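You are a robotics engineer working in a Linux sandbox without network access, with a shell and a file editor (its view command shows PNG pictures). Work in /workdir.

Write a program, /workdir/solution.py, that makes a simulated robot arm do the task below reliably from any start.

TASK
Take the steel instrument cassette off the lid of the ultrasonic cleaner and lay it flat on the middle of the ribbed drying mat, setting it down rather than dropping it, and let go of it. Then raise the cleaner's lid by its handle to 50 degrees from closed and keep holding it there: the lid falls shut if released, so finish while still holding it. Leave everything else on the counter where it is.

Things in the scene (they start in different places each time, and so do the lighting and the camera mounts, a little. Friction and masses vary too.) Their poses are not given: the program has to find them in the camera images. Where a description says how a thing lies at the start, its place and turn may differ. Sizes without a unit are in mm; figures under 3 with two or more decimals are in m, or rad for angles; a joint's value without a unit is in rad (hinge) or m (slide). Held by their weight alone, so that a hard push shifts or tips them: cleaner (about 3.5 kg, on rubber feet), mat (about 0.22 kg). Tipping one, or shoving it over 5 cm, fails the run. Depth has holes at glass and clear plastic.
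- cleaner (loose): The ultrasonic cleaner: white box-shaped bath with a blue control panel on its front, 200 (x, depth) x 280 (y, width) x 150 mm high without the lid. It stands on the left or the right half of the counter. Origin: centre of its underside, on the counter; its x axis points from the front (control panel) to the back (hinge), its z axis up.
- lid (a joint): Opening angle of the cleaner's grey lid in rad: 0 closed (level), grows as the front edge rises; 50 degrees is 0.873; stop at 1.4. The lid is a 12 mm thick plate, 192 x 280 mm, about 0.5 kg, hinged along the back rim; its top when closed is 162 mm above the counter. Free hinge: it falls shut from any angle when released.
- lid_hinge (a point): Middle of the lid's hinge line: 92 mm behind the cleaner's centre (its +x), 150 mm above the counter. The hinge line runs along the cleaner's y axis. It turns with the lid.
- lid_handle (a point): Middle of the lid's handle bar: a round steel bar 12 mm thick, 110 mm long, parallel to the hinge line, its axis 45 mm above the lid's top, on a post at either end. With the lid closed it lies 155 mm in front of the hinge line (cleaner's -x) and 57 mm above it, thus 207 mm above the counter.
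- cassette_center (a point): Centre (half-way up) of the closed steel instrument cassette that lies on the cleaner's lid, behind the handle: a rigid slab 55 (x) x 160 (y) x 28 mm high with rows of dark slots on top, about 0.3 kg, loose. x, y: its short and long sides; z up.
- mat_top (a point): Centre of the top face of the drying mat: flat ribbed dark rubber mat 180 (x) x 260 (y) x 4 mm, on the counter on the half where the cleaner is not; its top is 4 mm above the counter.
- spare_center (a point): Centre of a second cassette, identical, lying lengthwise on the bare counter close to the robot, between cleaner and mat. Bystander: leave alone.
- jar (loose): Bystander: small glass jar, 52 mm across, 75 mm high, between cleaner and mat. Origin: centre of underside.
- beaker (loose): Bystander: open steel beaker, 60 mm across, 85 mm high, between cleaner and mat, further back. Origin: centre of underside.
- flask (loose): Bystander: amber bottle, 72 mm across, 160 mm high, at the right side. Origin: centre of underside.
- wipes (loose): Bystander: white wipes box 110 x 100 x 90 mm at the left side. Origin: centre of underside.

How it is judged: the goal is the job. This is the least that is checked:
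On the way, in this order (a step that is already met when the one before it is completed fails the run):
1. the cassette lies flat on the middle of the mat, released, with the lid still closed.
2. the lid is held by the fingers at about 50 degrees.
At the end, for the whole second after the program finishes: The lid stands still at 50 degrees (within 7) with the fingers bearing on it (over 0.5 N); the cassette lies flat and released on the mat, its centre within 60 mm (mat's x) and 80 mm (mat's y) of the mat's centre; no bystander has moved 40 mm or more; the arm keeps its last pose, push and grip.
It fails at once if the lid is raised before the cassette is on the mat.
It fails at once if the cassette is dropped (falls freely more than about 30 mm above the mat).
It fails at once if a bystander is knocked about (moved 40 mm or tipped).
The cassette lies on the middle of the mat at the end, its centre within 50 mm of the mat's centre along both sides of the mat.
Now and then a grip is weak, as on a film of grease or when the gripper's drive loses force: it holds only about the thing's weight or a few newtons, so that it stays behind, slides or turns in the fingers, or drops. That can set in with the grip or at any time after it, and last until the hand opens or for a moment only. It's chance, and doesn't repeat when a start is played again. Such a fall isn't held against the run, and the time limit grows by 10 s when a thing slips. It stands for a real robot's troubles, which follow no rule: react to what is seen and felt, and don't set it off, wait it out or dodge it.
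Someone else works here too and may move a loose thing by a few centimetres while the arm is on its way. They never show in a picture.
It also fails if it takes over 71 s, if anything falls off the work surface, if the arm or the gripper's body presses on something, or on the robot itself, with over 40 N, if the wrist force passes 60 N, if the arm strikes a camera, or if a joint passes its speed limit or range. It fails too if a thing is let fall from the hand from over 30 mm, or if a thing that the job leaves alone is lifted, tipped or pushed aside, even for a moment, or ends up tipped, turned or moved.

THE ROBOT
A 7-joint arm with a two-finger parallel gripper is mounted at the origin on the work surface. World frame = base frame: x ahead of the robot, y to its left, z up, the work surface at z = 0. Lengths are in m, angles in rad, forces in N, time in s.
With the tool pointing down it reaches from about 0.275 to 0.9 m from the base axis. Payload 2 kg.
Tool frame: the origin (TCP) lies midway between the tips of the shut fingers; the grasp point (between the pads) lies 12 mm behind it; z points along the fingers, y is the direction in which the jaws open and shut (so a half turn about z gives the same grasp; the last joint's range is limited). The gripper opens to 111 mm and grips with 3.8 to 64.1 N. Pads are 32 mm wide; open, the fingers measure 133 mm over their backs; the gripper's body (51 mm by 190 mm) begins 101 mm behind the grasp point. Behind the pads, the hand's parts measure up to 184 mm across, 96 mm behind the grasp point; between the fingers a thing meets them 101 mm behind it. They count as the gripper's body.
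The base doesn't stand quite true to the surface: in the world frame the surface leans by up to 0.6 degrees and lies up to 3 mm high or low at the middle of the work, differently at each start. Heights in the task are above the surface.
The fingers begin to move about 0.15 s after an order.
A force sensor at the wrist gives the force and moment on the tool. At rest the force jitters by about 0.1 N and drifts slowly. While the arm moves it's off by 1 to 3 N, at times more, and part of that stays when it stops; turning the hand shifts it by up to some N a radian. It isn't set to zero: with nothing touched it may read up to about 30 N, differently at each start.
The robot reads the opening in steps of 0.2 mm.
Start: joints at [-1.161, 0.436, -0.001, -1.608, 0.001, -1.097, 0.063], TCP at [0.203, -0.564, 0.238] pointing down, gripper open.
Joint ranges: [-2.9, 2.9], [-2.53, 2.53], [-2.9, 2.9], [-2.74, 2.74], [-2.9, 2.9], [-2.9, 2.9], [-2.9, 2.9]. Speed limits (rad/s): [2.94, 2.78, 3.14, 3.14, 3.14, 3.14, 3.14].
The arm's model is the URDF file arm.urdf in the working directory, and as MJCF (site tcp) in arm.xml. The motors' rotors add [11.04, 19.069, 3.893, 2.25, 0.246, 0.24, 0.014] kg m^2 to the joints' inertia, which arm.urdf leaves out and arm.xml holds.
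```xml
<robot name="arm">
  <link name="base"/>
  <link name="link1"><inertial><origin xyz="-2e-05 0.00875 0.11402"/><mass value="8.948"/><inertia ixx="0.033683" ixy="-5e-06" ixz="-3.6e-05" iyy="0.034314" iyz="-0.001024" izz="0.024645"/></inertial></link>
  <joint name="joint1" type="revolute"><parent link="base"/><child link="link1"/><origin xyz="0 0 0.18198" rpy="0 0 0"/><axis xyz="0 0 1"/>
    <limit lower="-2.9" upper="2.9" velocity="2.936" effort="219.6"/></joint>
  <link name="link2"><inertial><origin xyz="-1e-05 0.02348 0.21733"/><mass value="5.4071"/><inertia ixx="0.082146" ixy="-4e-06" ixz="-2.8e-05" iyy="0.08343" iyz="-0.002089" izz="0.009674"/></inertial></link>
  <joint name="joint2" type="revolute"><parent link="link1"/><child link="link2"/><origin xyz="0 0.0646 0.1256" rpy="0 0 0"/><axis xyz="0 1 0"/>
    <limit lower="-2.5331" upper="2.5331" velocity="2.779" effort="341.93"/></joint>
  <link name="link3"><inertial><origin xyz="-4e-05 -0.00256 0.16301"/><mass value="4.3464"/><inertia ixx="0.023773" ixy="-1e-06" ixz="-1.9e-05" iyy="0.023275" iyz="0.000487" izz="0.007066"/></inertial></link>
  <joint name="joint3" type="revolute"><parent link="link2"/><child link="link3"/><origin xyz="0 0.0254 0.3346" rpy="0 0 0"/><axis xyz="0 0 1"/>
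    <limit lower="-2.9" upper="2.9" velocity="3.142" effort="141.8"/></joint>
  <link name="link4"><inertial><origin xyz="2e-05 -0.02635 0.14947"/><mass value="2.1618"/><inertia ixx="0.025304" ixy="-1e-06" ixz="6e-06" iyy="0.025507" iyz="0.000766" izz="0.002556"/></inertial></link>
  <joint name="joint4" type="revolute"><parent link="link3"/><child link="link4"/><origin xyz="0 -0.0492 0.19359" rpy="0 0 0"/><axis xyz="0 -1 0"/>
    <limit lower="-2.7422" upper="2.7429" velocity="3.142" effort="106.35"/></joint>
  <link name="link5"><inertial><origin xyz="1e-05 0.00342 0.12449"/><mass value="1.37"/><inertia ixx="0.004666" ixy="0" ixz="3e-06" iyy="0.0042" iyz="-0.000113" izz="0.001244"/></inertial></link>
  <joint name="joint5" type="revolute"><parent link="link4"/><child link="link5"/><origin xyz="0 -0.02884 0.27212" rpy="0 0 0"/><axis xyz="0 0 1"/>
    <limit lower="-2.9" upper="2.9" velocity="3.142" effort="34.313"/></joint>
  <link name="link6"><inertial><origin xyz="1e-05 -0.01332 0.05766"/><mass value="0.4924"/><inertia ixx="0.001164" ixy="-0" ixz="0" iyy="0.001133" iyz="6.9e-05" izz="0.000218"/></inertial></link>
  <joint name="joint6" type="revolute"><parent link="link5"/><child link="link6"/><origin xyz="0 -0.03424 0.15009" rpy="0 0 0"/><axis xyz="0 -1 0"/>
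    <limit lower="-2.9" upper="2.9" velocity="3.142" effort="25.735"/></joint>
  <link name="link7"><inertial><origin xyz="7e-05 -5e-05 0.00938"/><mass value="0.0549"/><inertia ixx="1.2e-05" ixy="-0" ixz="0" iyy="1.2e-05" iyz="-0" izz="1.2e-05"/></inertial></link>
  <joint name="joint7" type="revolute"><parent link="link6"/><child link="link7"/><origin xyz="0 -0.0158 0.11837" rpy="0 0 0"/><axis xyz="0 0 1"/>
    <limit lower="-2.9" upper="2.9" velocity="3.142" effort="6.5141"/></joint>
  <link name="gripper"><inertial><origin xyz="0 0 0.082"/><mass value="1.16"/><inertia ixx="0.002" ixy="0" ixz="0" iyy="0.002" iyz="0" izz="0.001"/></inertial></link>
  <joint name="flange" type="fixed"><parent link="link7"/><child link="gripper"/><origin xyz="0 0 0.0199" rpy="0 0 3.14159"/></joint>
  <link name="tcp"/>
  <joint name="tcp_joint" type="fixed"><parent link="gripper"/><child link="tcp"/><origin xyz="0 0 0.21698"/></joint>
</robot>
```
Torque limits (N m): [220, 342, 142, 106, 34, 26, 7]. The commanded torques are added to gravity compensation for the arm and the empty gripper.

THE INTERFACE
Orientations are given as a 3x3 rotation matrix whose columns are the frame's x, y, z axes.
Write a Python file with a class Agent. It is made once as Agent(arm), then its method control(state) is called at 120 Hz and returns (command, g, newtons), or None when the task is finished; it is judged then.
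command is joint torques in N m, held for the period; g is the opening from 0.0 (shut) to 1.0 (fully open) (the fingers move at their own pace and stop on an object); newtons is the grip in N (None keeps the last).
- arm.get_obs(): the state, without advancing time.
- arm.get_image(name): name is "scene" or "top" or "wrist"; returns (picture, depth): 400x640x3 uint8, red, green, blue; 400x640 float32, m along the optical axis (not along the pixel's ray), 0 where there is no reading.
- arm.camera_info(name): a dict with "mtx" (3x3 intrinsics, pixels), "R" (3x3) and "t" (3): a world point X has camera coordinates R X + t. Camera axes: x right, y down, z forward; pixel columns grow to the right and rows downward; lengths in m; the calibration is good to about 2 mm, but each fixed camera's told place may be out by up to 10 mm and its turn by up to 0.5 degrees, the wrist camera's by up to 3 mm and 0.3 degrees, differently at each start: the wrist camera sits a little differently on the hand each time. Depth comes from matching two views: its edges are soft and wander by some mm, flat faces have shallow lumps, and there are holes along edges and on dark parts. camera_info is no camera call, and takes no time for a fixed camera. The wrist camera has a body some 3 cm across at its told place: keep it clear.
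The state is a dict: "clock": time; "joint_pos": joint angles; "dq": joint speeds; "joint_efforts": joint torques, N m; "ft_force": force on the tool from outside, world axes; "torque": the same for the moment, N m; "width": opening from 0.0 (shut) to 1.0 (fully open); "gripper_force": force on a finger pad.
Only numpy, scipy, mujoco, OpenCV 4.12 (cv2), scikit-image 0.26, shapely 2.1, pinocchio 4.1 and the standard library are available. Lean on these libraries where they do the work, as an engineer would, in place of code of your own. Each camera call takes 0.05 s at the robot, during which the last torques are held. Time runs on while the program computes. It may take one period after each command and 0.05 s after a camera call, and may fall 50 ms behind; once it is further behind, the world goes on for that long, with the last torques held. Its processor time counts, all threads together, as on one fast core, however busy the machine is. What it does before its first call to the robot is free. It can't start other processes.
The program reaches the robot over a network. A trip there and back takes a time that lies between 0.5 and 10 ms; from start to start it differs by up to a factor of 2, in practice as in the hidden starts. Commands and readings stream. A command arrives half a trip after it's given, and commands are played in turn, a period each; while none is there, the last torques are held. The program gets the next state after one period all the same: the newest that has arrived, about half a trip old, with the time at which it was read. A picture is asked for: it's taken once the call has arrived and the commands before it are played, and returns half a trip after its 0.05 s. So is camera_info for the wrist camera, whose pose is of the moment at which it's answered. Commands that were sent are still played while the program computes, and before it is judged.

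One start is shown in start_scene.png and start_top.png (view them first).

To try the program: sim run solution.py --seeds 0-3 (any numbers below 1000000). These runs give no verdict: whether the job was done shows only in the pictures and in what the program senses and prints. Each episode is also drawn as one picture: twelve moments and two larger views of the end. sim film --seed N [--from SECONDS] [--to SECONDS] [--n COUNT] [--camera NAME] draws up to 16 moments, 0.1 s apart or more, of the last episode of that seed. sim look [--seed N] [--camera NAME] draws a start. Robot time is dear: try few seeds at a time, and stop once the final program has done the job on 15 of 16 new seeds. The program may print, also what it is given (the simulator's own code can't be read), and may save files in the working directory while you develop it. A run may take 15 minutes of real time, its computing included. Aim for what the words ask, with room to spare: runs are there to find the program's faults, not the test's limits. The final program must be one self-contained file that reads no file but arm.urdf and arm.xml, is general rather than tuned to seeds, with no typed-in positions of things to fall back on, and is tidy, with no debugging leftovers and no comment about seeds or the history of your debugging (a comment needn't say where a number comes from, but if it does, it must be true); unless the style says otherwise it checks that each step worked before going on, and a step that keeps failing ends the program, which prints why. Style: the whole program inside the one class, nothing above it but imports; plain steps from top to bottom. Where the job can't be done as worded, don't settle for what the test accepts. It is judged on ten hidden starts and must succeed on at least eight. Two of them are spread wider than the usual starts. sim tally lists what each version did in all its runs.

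View /workdir/start_scene.png

View /workdir/start_top.png

```bash
cd /workdir; ls -la; cat arm.xml; sim --help; nproc
```

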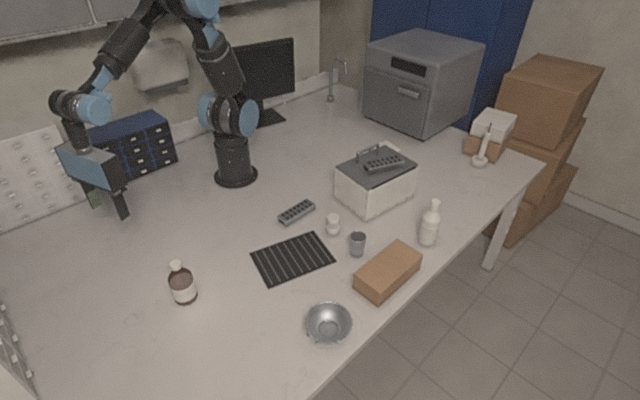

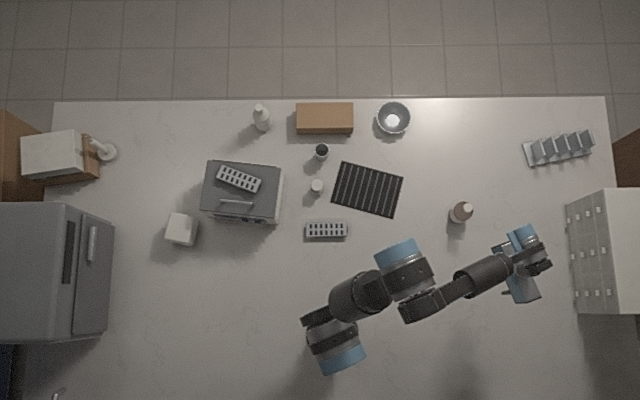

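```text
total 692
drwxr-xr-x  3 agent agent   4096 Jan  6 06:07 .
drwxr-xr-x 23 root  root    4096 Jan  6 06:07 ..
-rw-r--r--  1 agent agent   3482 Jan  1  1970 arm.urdf
-rw-r--r--  1 agent agent   2414 Jan  1  1970 arm.xml
drwxr-xr-x  2 agent agent   4096 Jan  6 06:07 pics
-rw-r--r--  1 agent agent 350219 Jan  1  1970 start_scene.png
-rw-r--r--  1 agent agent 334568 Jan  1  1970 start_top.png
<mujoco model="arm">
  <compiler angle="radian" eulerseq="XYZ"/>
  <worldbody>
    <body name="link1" pos="0 0 0.18198" euler="0 0 0">
      <joint name="joint1" axis="0 0 1" range="-2.9 2.9" armature="11"/>
      <inertial pos="-2e-05 0.00875 0.11402" mass="8.948" fullinertia="0.033683 0.034314 0.024645 -5e-06 -3.6e-05 -0.001024"/>
      <body name="link2" pos="0 0.0646 0.1256" euler="0 0 0">
        <joint name="joint2" axis="0 1 0" range="-2.5331 2.5331" armature="19.1"/>
        <inertial pos="-1e-05 0.02348 0.21733" mass="5.4071" fullinertia="0.082146 0.08343 0.009674 -4e-06 -2.8e-05 -0.002089"/>
        <body name="link3" pos="0 0.0254 0.3346" euler="0 0 0">
          <joint name="joint3" axis="0 0 1" range="-2.9 2.9" armature="3.89"/>
          <inertial pos="-4e-05 -0.00256 0.16301" mass="4.3464" fullinertia="0.023773 0.023275 0.007066 -1e-06 -1.9e-05 0.000487"/>
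          <body name="link4" pos="0 -0.0492 0.19359" euler="0 0 0">
            <joint name="joint4" axis="0 -1 0" range="-2.7422 2.7429" armature="2.25"/>
            <inertial pos="2e-05 -0.02635 0.14947" mass="2.1618" fullinertia="0.025304 0.025507 0.002556 -1e-06 6e-06 0.000766"/>
            <body name="link5" pos="0 -0.02884 0.27212" euler="0 0 0">
              <joint name="joint5" axis="0 0 1" range="-2.9 2.9" armature="0.246"/>
              <inertial pos="1e-05 0.00342 0.12449" mass="1.37" fullinertia="0.004666 0.0042 0.001244 0 3e-06 -0.000113"/>
              <body name="link6" pos="0 -0.03424 0.15009" euler="0 0 0">
                <joint name="joint6" axis="0 -1 0" range="-2.9 2.9" armature="0.24"/>
                <inertial pos="1e-05 -0.01332 0.05766" mass="0.4924" fullinertia="0.001164 0.001133 0.000218 -0 0 6.9e-05"/>
                <body name="link7" pos="0 -0.0158 0.11837" euler="0 0 0">
                  <joint name="joint7" axis="0 0 1" range="-2.9 2.9" armature="0.0138"/>
                  <inertial pos="7e-05 -5e-05 0.00938" mass="0.0549" fullinertia="1.2e-05 1.2e-05 1.2e-05 -0 0 -0"/>
                  <body name="gripper" pos="0 0 0.0199" euler="0 0 3.14159">
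                    <inertial pos="0 0 0.082" mass="1.16" diaginertia="0.002 0.002 0.001"/>
                    <site name="tcp" pos="0 0 0.21698"/>
                  </body>
                </body>
              </body>
            </body>
          </body>
        </body>
      </body>
    </body>
  </worldbody>
</mujoco>usage: sim [-h] {run,look,film,tally} ...

positional arguments:
  {run,look,film,tally}

options:
  -h, --help            show this help message and exit
4
```

```bash
cd /workdir; sim run --help; sim look --help; sim film --help; sim tally --help; sim look --seed 1 --camera top; sim look --seed 1 --camera wrist; ls pics
```

```text
usage: sim run [-h] [--seeds SEEDS] [--film] program

positional arguments:
  program

options:
  -h, --help     show this help message and exit
  --seeds SEEDS
  --film
usage: sim look [-h] [--seed SEED] [--camera CAMERA]

options:
  -h, --help       show this help message and exit
  --seed SEED
  --camera CAMERA
usage: sim film [-h] [--seed SEED] [--from START] [--to STOP] [--n N]
                [--camera CAMERA]

options:
  -h, --help       show this help message and exit
  --seed SEED
  --from START
  --to STOP
  --n N
  --camera CAMERA
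usage: sim tally [-h] [program]

positional arguments:
  program

options:
  -h, --help  show this help message and exit
picture: /workdir/pics/look_1.png
picture: /workdir/pics/look_2.png
look_1.png
look_2.png
```

```bash
cd /workdir; for s in 2 3 4 5 6 7 8 9; do sim look --seed $s --camera top; done; python -c "
import cv2,numpy as np
ims=[cv2.imread(f'pics/look_{i}.png') for i in [1,3,4,5,6,7,8,9,10]]
print([i.shape for i in ims])
ims=[cv2.resize(i,(640,400)) for i in ims]
cv2.imwrite('m.png',np.vstack([np.hstack(ims[i*3:i*3+3]) for i in range(3)]))"
```

View /workdir/m.png

View /workdir/pics/look_2.png

```text
picture: /workdir/pics/look_3.png
picture: /workdir/pics/look_4.png
picture: /workdir/pics/look_5.png
picture: /workdir/pics/look_6.png
picture: /workdir/pics/look_7.png
picture: /workdir/pics/look_8.png
picture: /workdir/pics/look_9.png
picture: /workdir/pics/look_10.png
[(400, 640, 3), (400, 640, 3), (400, 640, 3), (400, 640, 3), (400, 640, 3), (400, 640, 3), (400, 640, 3), (400, 640, 3), (400, 640, 3)]
```

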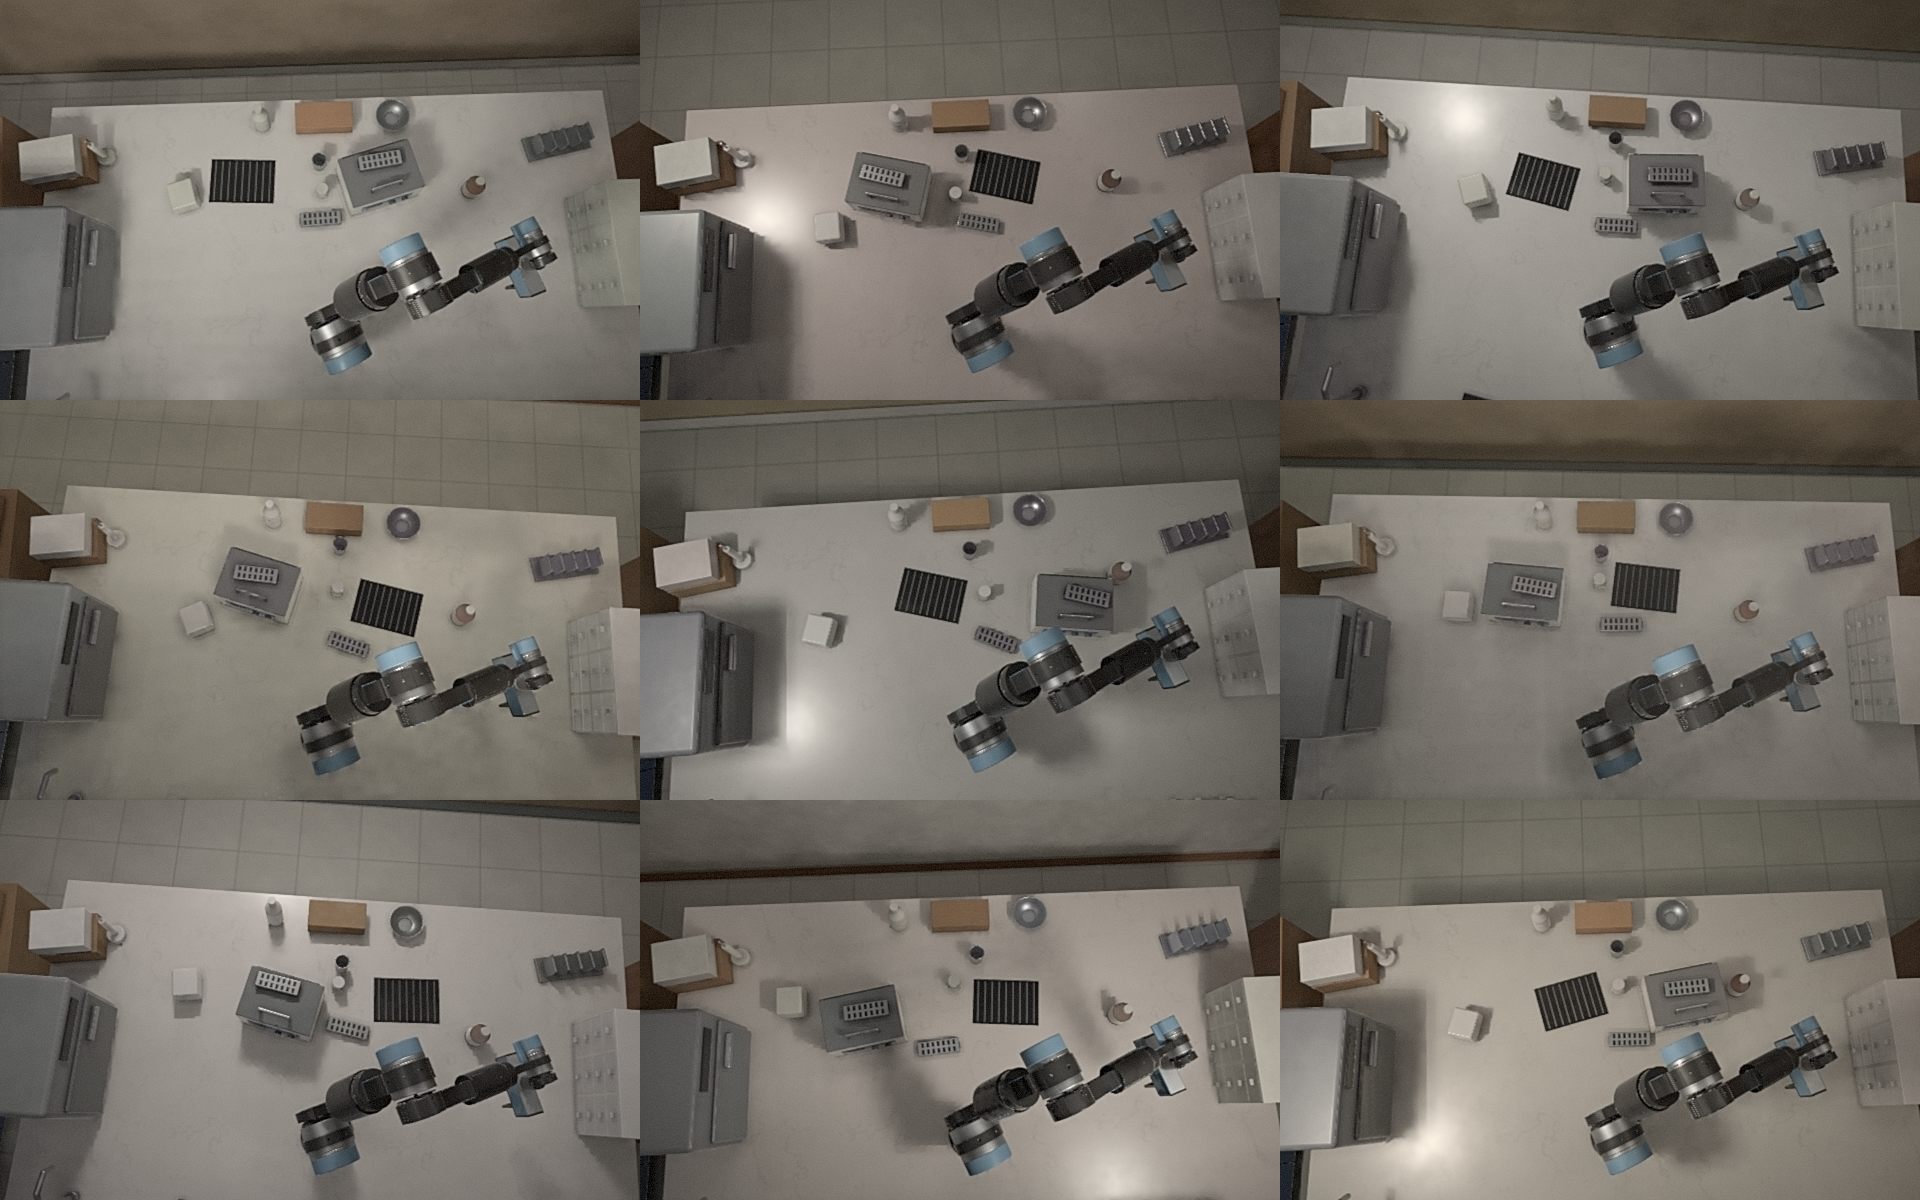

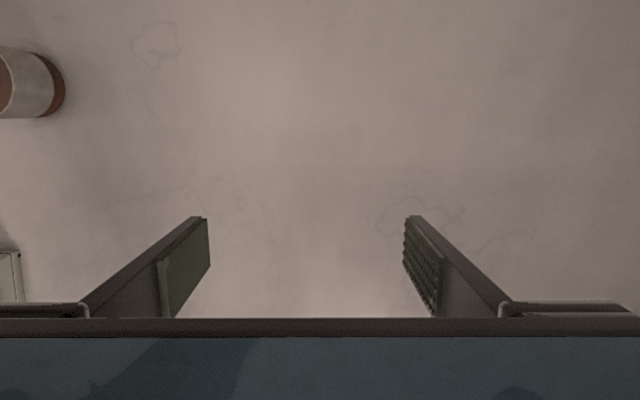

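```bash
cd /workdir; mkdir -p data; cat > probe0.py <<'E'
import numpy as np, pickle, time
class Agent:
    def __init__(s, arm):
        s.arm=arm
    def control(s, st):
        d={n:(s.arm.get_image(n), s.arm.camera_info(n)) for n in ['top','scene','wrist']}
        d['st']=st
        print(st)
        for n in ['top','scene','wrist']:
            c=d[n][1]; print(n, c, -np.array(c['R']).T@c['t'])
        import glob
        pickle.dump(d,open(f'data/p0_{len(glob.glob("data/p0*"))}.pkl','wb'))
        return None
E
sim run probe0.py --seeds 1; ls data
```

```text
seed 1: ran (1.46 s)
  peaks (forces smoothed over 0.04 s; joint_speed as a share of its limit): {'wrist_N': 0.02, 'joint_speed': 0.0}
  printed:
    {'clock': 0.0, 'joint_pos': array([-1.16060663e+00,  4.36970707e-01, -1.13520265e-03, -1.60901475e+00,
            7.07219748e-04, -1.09711365e+00,  6.29972597e-02]), 'dq': array([-0.00257674, -0.00013751,  0.00322826,  0.00249365,  0.00179223,
            0.00234175,  0.00131262]), 'joint_efforts': array([ 2.73817295e-01, -3.90738400e+01, -1.89779174e+00,  1.39599414e+01,
           -6.65280874e-01,  1.85894072e-02,  1.66776637e-02]), 'ft_force': array([ 1.13089038, -7.21289503, -3.27137883]), 'torque': array([ 0.02198454, -0.0134287 ,  0.01539001]), 'gripper_force': 0.0, 'width': 0.9998381003777659}
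    top {'mtx': array([[524.1005274 ,   0.        , 320.09392138],
           [  0.        , 524.1005274 , 191.73945348],
           [  0.        ,   0.        ,   1.        ]]), 'R': array([[-0.03120345, -0.99944556, -0.01161514],
           [-0.97549332,  0.03298383, -0.21754275],
           [ 0.21780524,  0.0045424 , -0.97598168]]), 't': array([0.0799803 , 0.52425381, 1.97176534])} [0.08444092 0.05368751 2.03938345]
    scene {'mtx': array([[381.63893223,   0.        , 319.39007149],
           [  0.        , 381.63893223, 198.06903415],
           [  0.        ,   0.        ,   1.        ]]), 'R': array([[ 0.71879588,  0.69521438,  0.00307309],
           [ 0.41289542, -0.4233361 , -0.80641423],
           [-0.55932982,  0.5809161 , -0.59134308]]), 't': array([-0.40653403, -0.07982571,  1.75142346])} [ 1.30479803 -0.76859488  0.97256887]
    wrist {'mtx': array([[361.07878103,   0.        , 317.69535779],
           [  0.        , 361.07878103, 195.71041738],
           [  0.        ,   0.        ,   1.        ]]), 'R': array([[-9.40573531e-01, -3.39589969e-01, -2.91707828e-04],
           [-3.30690587e-01,  9.15728579e-01,  2.28221177e-01],
           [-7.72344973e-02,  2.14755264e-01, -9.73609269e-01]]), 't': array([-0.00569258,  0.55488792,  0.57523165])} [ 0.22256965 -0.6335939   0.43341203]
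1 run
p0_0.pkl
```

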